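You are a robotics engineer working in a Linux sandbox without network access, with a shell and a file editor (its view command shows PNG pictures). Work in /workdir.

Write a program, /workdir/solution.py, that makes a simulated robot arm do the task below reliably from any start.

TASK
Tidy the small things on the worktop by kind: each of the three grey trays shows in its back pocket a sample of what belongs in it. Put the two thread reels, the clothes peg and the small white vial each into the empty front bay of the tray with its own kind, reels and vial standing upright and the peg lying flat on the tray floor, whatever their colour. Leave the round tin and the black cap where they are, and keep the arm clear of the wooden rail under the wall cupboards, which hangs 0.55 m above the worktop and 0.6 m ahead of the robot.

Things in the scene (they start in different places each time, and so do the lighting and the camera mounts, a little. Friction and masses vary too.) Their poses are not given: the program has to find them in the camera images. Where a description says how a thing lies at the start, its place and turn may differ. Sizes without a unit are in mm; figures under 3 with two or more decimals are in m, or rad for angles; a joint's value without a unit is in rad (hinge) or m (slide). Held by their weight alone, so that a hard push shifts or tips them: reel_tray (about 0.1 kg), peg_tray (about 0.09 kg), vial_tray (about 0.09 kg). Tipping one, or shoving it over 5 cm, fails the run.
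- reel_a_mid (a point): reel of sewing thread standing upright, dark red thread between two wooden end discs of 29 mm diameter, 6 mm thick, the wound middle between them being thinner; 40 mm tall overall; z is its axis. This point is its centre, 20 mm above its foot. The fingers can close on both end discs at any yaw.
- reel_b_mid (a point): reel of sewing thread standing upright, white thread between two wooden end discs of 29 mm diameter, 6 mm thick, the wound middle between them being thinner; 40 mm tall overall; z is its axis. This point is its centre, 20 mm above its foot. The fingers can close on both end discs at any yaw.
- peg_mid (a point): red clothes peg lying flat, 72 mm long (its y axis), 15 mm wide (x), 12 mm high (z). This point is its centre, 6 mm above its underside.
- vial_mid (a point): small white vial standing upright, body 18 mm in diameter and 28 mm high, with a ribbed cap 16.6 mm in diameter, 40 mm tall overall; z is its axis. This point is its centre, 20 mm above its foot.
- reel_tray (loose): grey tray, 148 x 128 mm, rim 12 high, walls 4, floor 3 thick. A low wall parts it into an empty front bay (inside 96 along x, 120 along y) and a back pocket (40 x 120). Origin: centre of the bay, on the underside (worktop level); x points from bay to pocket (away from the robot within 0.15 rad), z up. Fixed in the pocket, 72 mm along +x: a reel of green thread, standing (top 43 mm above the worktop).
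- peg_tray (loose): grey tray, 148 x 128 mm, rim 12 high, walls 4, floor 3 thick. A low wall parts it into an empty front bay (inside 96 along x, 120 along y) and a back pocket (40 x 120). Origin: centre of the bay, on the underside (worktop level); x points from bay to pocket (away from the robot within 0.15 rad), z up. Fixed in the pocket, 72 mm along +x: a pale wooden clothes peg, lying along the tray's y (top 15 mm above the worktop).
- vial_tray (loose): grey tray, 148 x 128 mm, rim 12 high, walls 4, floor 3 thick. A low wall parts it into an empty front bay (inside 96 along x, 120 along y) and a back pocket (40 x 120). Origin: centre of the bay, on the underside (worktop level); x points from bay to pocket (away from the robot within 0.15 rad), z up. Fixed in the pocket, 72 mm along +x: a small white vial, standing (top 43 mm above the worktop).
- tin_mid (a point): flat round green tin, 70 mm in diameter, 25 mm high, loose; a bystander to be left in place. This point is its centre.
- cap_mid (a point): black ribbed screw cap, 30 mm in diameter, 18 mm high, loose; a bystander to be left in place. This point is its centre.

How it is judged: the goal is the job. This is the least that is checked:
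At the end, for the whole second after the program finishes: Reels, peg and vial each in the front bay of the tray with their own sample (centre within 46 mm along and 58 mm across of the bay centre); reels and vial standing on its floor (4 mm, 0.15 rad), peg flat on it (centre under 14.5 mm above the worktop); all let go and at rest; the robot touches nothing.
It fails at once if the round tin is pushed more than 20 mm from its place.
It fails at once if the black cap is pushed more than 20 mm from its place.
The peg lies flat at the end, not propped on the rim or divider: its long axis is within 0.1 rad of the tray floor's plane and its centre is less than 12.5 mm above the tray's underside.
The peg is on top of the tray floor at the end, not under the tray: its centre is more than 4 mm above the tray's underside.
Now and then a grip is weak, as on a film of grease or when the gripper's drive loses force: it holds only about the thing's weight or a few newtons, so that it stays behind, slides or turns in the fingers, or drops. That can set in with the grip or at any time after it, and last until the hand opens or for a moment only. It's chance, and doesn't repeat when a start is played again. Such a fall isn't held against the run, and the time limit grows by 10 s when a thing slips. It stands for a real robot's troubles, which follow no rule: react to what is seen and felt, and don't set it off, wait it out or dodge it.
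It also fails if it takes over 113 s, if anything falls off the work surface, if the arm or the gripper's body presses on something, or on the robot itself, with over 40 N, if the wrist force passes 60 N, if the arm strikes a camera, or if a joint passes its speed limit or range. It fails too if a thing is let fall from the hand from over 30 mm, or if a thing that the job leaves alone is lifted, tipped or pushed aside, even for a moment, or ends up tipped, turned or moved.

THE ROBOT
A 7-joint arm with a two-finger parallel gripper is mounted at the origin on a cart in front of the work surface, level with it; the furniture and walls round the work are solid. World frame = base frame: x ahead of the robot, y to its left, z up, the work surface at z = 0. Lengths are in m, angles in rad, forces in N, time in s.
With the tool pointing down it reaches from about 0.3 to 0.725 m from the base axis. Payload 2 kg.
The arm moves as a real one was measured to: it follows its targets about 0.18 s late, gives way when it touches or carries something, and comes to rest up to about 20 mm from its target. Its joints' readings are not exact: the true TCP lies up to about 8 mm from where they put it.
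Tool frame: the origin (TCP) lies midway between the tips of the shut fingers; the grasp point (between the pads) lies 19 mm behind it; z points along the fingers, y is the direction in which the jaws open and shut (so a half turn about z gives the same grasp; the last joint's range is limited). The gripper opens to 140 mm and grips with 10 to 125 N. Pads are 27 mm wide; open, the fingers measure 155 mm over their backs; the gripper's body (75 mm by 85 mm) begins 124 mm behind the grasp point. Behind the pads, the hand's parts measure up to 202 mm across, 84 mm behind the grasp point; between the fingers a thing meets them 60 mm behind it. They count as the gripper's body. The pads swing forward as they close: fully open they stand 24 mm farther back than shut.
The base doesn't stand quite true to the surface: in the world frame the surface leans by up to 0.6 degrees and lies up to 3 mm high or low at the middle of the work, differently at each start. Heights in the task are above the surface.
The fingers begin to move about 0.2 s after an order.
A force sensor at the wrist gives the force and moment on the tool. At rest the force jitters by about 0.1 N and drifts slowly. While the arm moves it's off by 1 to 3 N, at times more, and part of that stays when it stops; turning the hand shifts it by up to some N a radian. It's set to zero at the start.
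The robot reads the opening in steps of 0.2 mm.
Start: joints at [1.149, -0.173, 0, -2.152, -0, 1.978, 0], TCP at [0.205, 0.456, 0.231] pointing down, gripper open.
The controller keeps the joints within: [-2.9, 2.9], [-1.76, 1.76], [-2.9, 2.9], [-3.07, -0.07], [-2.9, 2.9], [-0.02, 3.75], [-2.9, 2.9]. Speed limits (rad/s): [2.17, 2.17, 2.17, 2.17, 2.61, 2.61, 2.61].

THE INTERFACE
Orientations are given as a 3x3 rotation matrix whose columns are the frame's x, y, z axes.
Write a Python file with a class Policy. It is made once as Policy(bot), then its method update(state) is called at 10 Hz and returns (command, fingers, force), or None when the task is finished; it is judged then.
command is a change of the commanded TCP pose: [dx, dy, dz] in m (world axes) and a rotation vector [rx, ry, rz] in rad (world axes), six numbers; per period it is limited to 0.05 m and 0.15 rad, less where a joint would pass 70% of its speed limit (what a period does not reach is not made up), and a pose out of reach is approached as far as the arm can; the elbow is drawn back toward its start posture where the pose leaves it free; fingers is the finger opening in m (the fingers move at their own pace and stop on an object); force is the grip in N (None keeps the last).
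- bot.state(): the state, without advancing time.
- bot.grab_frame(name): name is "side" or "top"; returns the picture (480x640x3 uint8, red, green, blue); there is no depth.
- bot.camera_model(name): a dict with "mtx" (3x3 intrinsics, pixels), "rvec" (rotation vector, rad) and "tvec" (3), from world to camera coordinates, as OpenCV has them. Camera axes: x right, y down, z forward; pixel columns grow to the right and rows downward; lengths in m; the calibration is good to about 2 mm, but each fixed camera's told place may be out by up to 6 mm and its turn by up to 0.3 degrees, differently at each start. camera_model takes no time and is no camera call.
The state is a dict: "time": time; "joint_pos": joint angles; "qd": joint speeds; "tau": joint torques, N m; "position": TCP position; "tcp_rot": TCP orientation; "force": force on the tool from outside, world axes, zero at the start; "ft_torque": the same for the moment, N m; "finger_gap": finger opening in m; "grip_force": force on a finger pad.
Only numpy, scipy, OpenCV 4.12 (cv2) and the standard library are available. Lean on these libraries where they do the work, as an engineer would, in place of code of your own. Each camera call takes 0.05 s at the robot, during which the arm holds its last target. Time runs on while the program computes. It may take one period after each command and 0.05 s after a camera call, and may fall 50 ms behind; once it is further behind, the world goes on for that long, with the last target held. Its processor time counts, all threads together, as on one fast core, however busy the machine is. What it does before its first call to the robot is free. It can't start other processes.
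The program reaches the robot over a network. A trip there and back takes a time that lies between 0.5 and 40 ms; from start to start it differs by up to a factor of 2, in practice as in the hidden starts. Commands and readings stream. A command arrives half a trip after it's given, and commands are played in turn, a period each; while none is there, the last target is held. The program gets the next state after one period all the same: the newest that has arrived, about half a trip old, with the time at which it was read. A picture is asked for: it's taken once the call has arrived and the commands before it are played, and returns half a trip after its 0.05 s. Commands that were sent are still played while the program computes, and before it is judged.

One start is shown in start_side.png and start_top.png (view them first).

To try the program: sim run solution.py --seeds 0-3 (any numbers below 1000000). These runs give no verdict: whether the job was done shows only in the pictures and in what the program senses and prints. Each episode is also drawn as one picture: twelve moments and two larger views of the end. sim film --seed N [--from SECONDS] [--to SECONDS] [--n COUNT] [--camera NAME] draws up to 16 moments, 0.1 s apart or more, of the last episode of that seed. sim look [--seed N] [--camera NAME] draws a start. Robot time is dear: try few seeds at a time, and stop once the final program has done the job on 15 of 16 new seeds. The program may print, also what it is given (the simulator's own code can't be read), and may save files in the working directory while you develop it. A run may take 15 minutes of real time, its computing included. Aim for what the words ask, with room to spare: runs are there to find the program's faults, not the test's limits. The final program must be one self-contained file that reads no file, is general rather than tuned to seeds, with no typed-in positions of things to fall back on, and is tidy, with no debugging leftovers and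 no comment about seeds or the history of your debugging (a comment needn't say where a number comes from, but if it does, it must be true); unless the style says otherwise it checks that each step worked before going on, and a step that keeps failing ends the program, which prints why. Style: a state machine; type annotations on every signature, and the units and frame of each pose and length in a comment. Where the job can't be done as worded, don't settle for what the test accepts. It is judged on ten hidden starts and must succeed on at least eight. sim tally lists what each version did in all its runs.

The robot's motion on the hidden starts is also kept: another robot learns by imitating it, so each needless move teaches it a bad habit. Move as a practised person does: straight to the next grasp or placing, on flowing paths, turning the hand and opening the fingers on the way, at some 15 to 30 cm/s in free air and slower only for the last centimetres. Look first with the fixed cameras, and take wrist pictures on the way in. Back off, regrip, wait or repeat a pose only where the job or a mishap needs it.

View /workdir/start_side.png

View /workdir/start_top.png

```bash
cd /workdir; ls -la; sim --help; sim run --help; sim look --help; sim film --help; nproc; python3 -c "import cv2,scipy,numpy,sys;print(cv2.__version__,scipy.__version__,numpy.__version__,sys.version)"
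```

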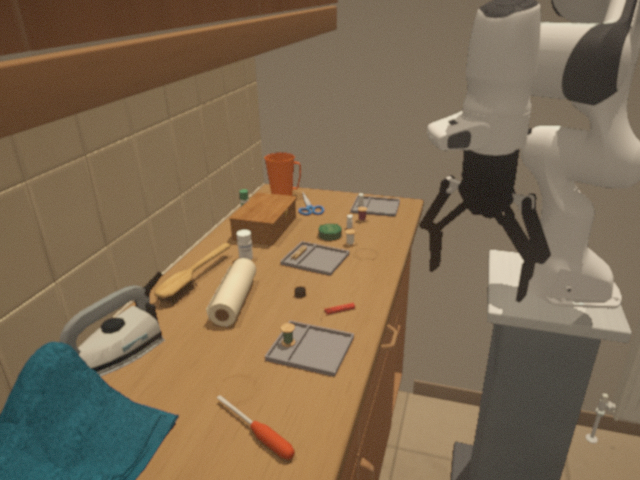

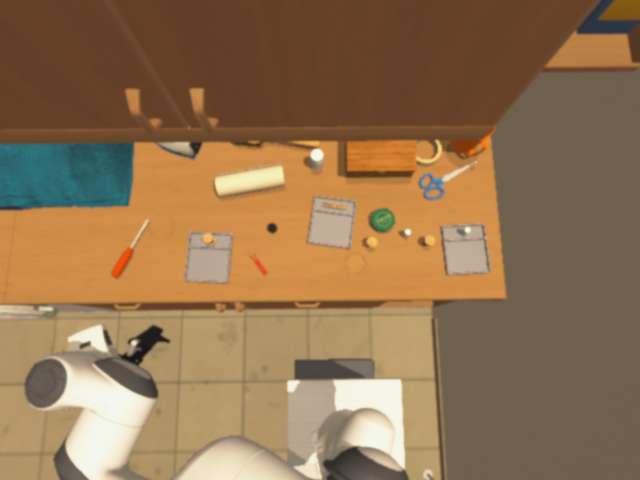

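```text
total 760
drwxr-xr-x  3 agent agent   4096 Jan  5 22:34 .
drwxr-xr-x 23 root  root    4096 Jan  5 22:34 ..
drwxr-xr-x  2 agent agent   4096 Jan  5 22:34 pics
-rw-r--r--  1 agent agent 473312 Jan  1  1970 start_side.png
-rw-r--r--  1 agent agent 287343 Jan  1  1970 start_top.png
usage: sim [-h] {run,look,film,tally} ...

positional arguments:
  {run,look,film,tally}

options:
  -h, --help            show this help message and exit
usage: sim run [-h] [--seeds SEEDS] [--film] program

positional arguments:
  program

options:
  -h, --help     show this help message and exit
  --seeds SEEDS
  --film
usage: sim look [-h] [--seed SEED] [--camera CAMERA]

options:
  -h, --help       show this help message and exit
  --seed SEED
  --camera CAMERA
usage: sim film [-h] [--seed SEED] [--from START] [--to STOP] [--n N]
                [--camera CAMERA]

options:
  -h, --help       show this help message and exit
  --seed SEED
  --from START
  --to STOP
  --n N
  --camera CAMERA
4
4.12.0 1.16.1 2.3.5 3.13.15 (main, Aug  5 2026, 12:25:43) [GCC 15.3.0]
```

```bash
cd /workdir; sim look --seed 1; sim look --seed 2 --camera top; ls pics; sim tally
mkdir -p data; cat > grab.py <<'E'
import numpy as np, pickle, time, os
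class Policy:
    def __init__(s,bot):
        s.bot=bot
    def update(s,st):
        d={'st':st}
        for n in('top','side'):
            d[n]=[s.bot.grab_frame(n) for _ in range(4)]
            d[n+'_m']=s.bot.camera_model(n)
        print(st,d['top_m'],d['side_m'])
        k='%.5f'%abs(float(np.ravel(d['top_m']['tvec'])[0]))
        pickle.dump(d,open('/workdir/data/g_%s.pkl'%k,'wb'));print('KEY',k)
        return None
E
time sim run grab.py --seeds 0-1
```

```text
picture: /workdir/pics/look_1.png
picture: /workdir/pics/look_2.png
look_1.png
look_2.png
no runs yet
seed 0: ran (1.71 s)
  peaks (forces smoothed over 0.04 s; joint_speed as a share of its limit): {'wrist_N': 0.05, 'joint_speed': 0.0}
  printed:
    {'time': 0.0, 'joint_pos': array([ 1.14898470e+00, -1.69276678e-01,  2.94185901e-05, -2.15202321e+00,
           -2.14964771e-07,  1.97817719e+00,  2.94899278e-05]), 'qd': array([-0.00127268, -0.00063195, -0.00102933, -0.00017917,  0.00049083,
            0.00235826,  0.00011282]), 'tau': array([ -0.06851235, -26.60595365,  -0.23309215,  24.28128857,
             0.65279498,   2.63424038,   0.05079829]), 'position': array([0.20444387, 0.455622  , 0.22896335]), 'tcp_rot': array([[ 4.09410078e-01,  9.12348566e-01, -1.86592284e-03],
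           [ 9.12339032e-01, -4.09414330e-01, -4.17098209e-03],
           [-4.56932508e-03,  5.28786278e-06, -9.99989561e-01]]), 'force': array([0., 0., 0.]), 'ft_torque': array([-0.00154582, -0.00099989, -0.00232515]), 'grip_force': 0.0, 'finger_gap': 0.140044} {'mtx': array([[454.16434587,   0.        , 318.8884615 ],
           [  0.        , 454.16434587, 241.00049127],
           [  0.        ,   0.        ,   1.        ]]), 'rvec': array([ 2.10410545, -2.11435917,  0.21737222]), 'tvec': array([0.08597984, 0.54747389, 1.24824119])} {'mtx': array([[514.35176302,   0.        , 335.67267054],
           [  0.        , 514.35176302, 243.77562396],
           [  0.        ,   0.        ,   1.        ]]), 'rvec': array([ 0.33733907, -2.56182407,  1.51015255]), 'tvec': array([0.52626132, 0.0781307 , 1.27501279])}
    KEY 0.08598
seed 1: ran (1.71 s)
  peaks (forces smoothed over 0.04 s; joint_speed as a share of its limit): {'wrist_N': 0.06, 'joint_speed': 0.0}
  printed:
    {'time': 0.0, 'joint_pos': array([ 1.14900340e+00, -1.69232472e-01,  3.54833310e-06, -2.15203179e+00,
            5.07518079e-06,  1.97823193e+00, -7.65634246e-06]), 'qd': array([-1.12963998e-03,  4.65895144e-05,  1.38502645e-03,  1.21041798e-03,
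            6.22137762e-04,  5.45901780e-04,  6.81149475e-04]), 'tau': array([ -0.20477549, -26.34484868,  -0.38648252,  24.33809744,
             0.65599367,   2.65860105,   0.05133838]), 'position': array([0.20444965, 0.4556314 , 0.22894196]), 'tcp_rot': array([[ 4.09384291e-01,  9.12360122e-01, -1.87355869e-03],
           [ 9.12350613e-01, -4.09388578e-01, -4.16541285e-03],
           [-4.56737010e-03, -4.08783096e-06, -9.99989570e-01]]), 'force': array([0., 0., 0.]), 'ft_torque': array([ 0.00229448, -0.00524967,  0.00155317]), 'grip_force': 0.0, 'finger_gap': 0.140044} {'mtx': array([[454.16434587,   0.        , 318.8884615 ],
           [  0.        , 454.16434587, 241.00049127],
           [  0.        ,   0.        ,   1.        ]]), 'rvec': array([ 2.11149885, -2.15117456,  0.19499931]), 'tvec': array([0.07638425, 0.51511258, 1.25917303])} {'mtx': array([[514.35176302,   0.        , 335.67267054],
           [  0.        , 514.35176302, 243.77562396],
           [  0.        ,   0.        ,   1.        ]]), 'rvec': array([ 0.33063925, -2.59222845,  1.50595411]), 'tvec': array([0.52217532, 0.07433456, 1.29812858])}
    KEY 0.07638
2 run

real	0m7.713s
user	0m0.018s
sys	0m0.011s
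```

View /workdir/pics/look_1.png

View /workdir/pics/look_2.png

```bash
cd /workdir; ls -la data pics; python3 -c "
import cv2
for i in (1,2): print(cv2.imread('pics/look_%d.png'%i).shape)"
```

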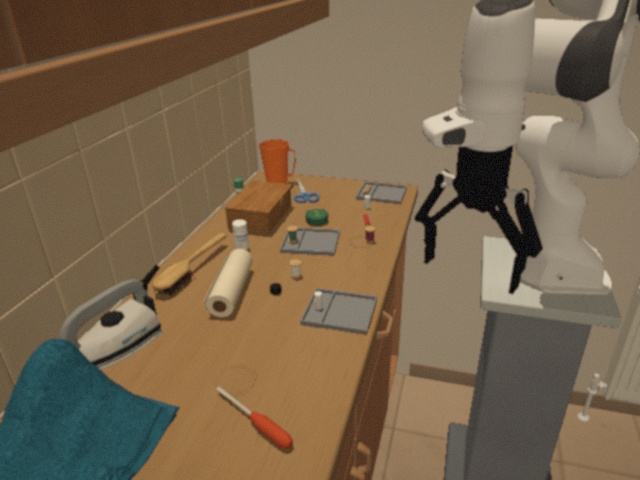

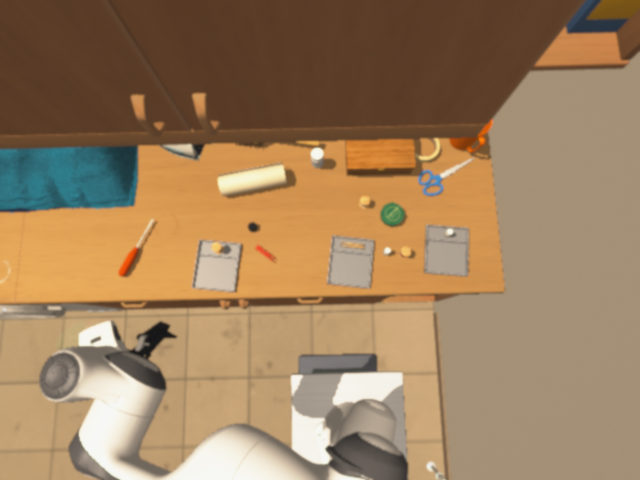

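```text
data:
total 14416
drwxr-xr-x 2 agent agent    4096 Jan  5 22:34 .
drwxr-xr-x 4 agent agent    4096 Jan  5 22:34 ..
-rw-r--r-- 1 agent agent 7374495 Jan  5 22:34 g_0.07638.pkl
-rw-r--r-- 1 agent agent 7374495 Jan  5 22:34 g_0.08598.pkl

pics:
total 764
drwxr-xr-x 2 agent agent   4096 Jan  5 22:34 .
drwxr-xr-x 4 agent agent   4096 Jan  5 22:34 ..
-rw-r--r-- 1 agent agent 480209 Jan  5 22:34 look_1.png
-rw-r--r-- 1 agent agent 290123 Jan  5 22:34 look_2.png
(480, 640, 3)
(480, 640, 3)
```

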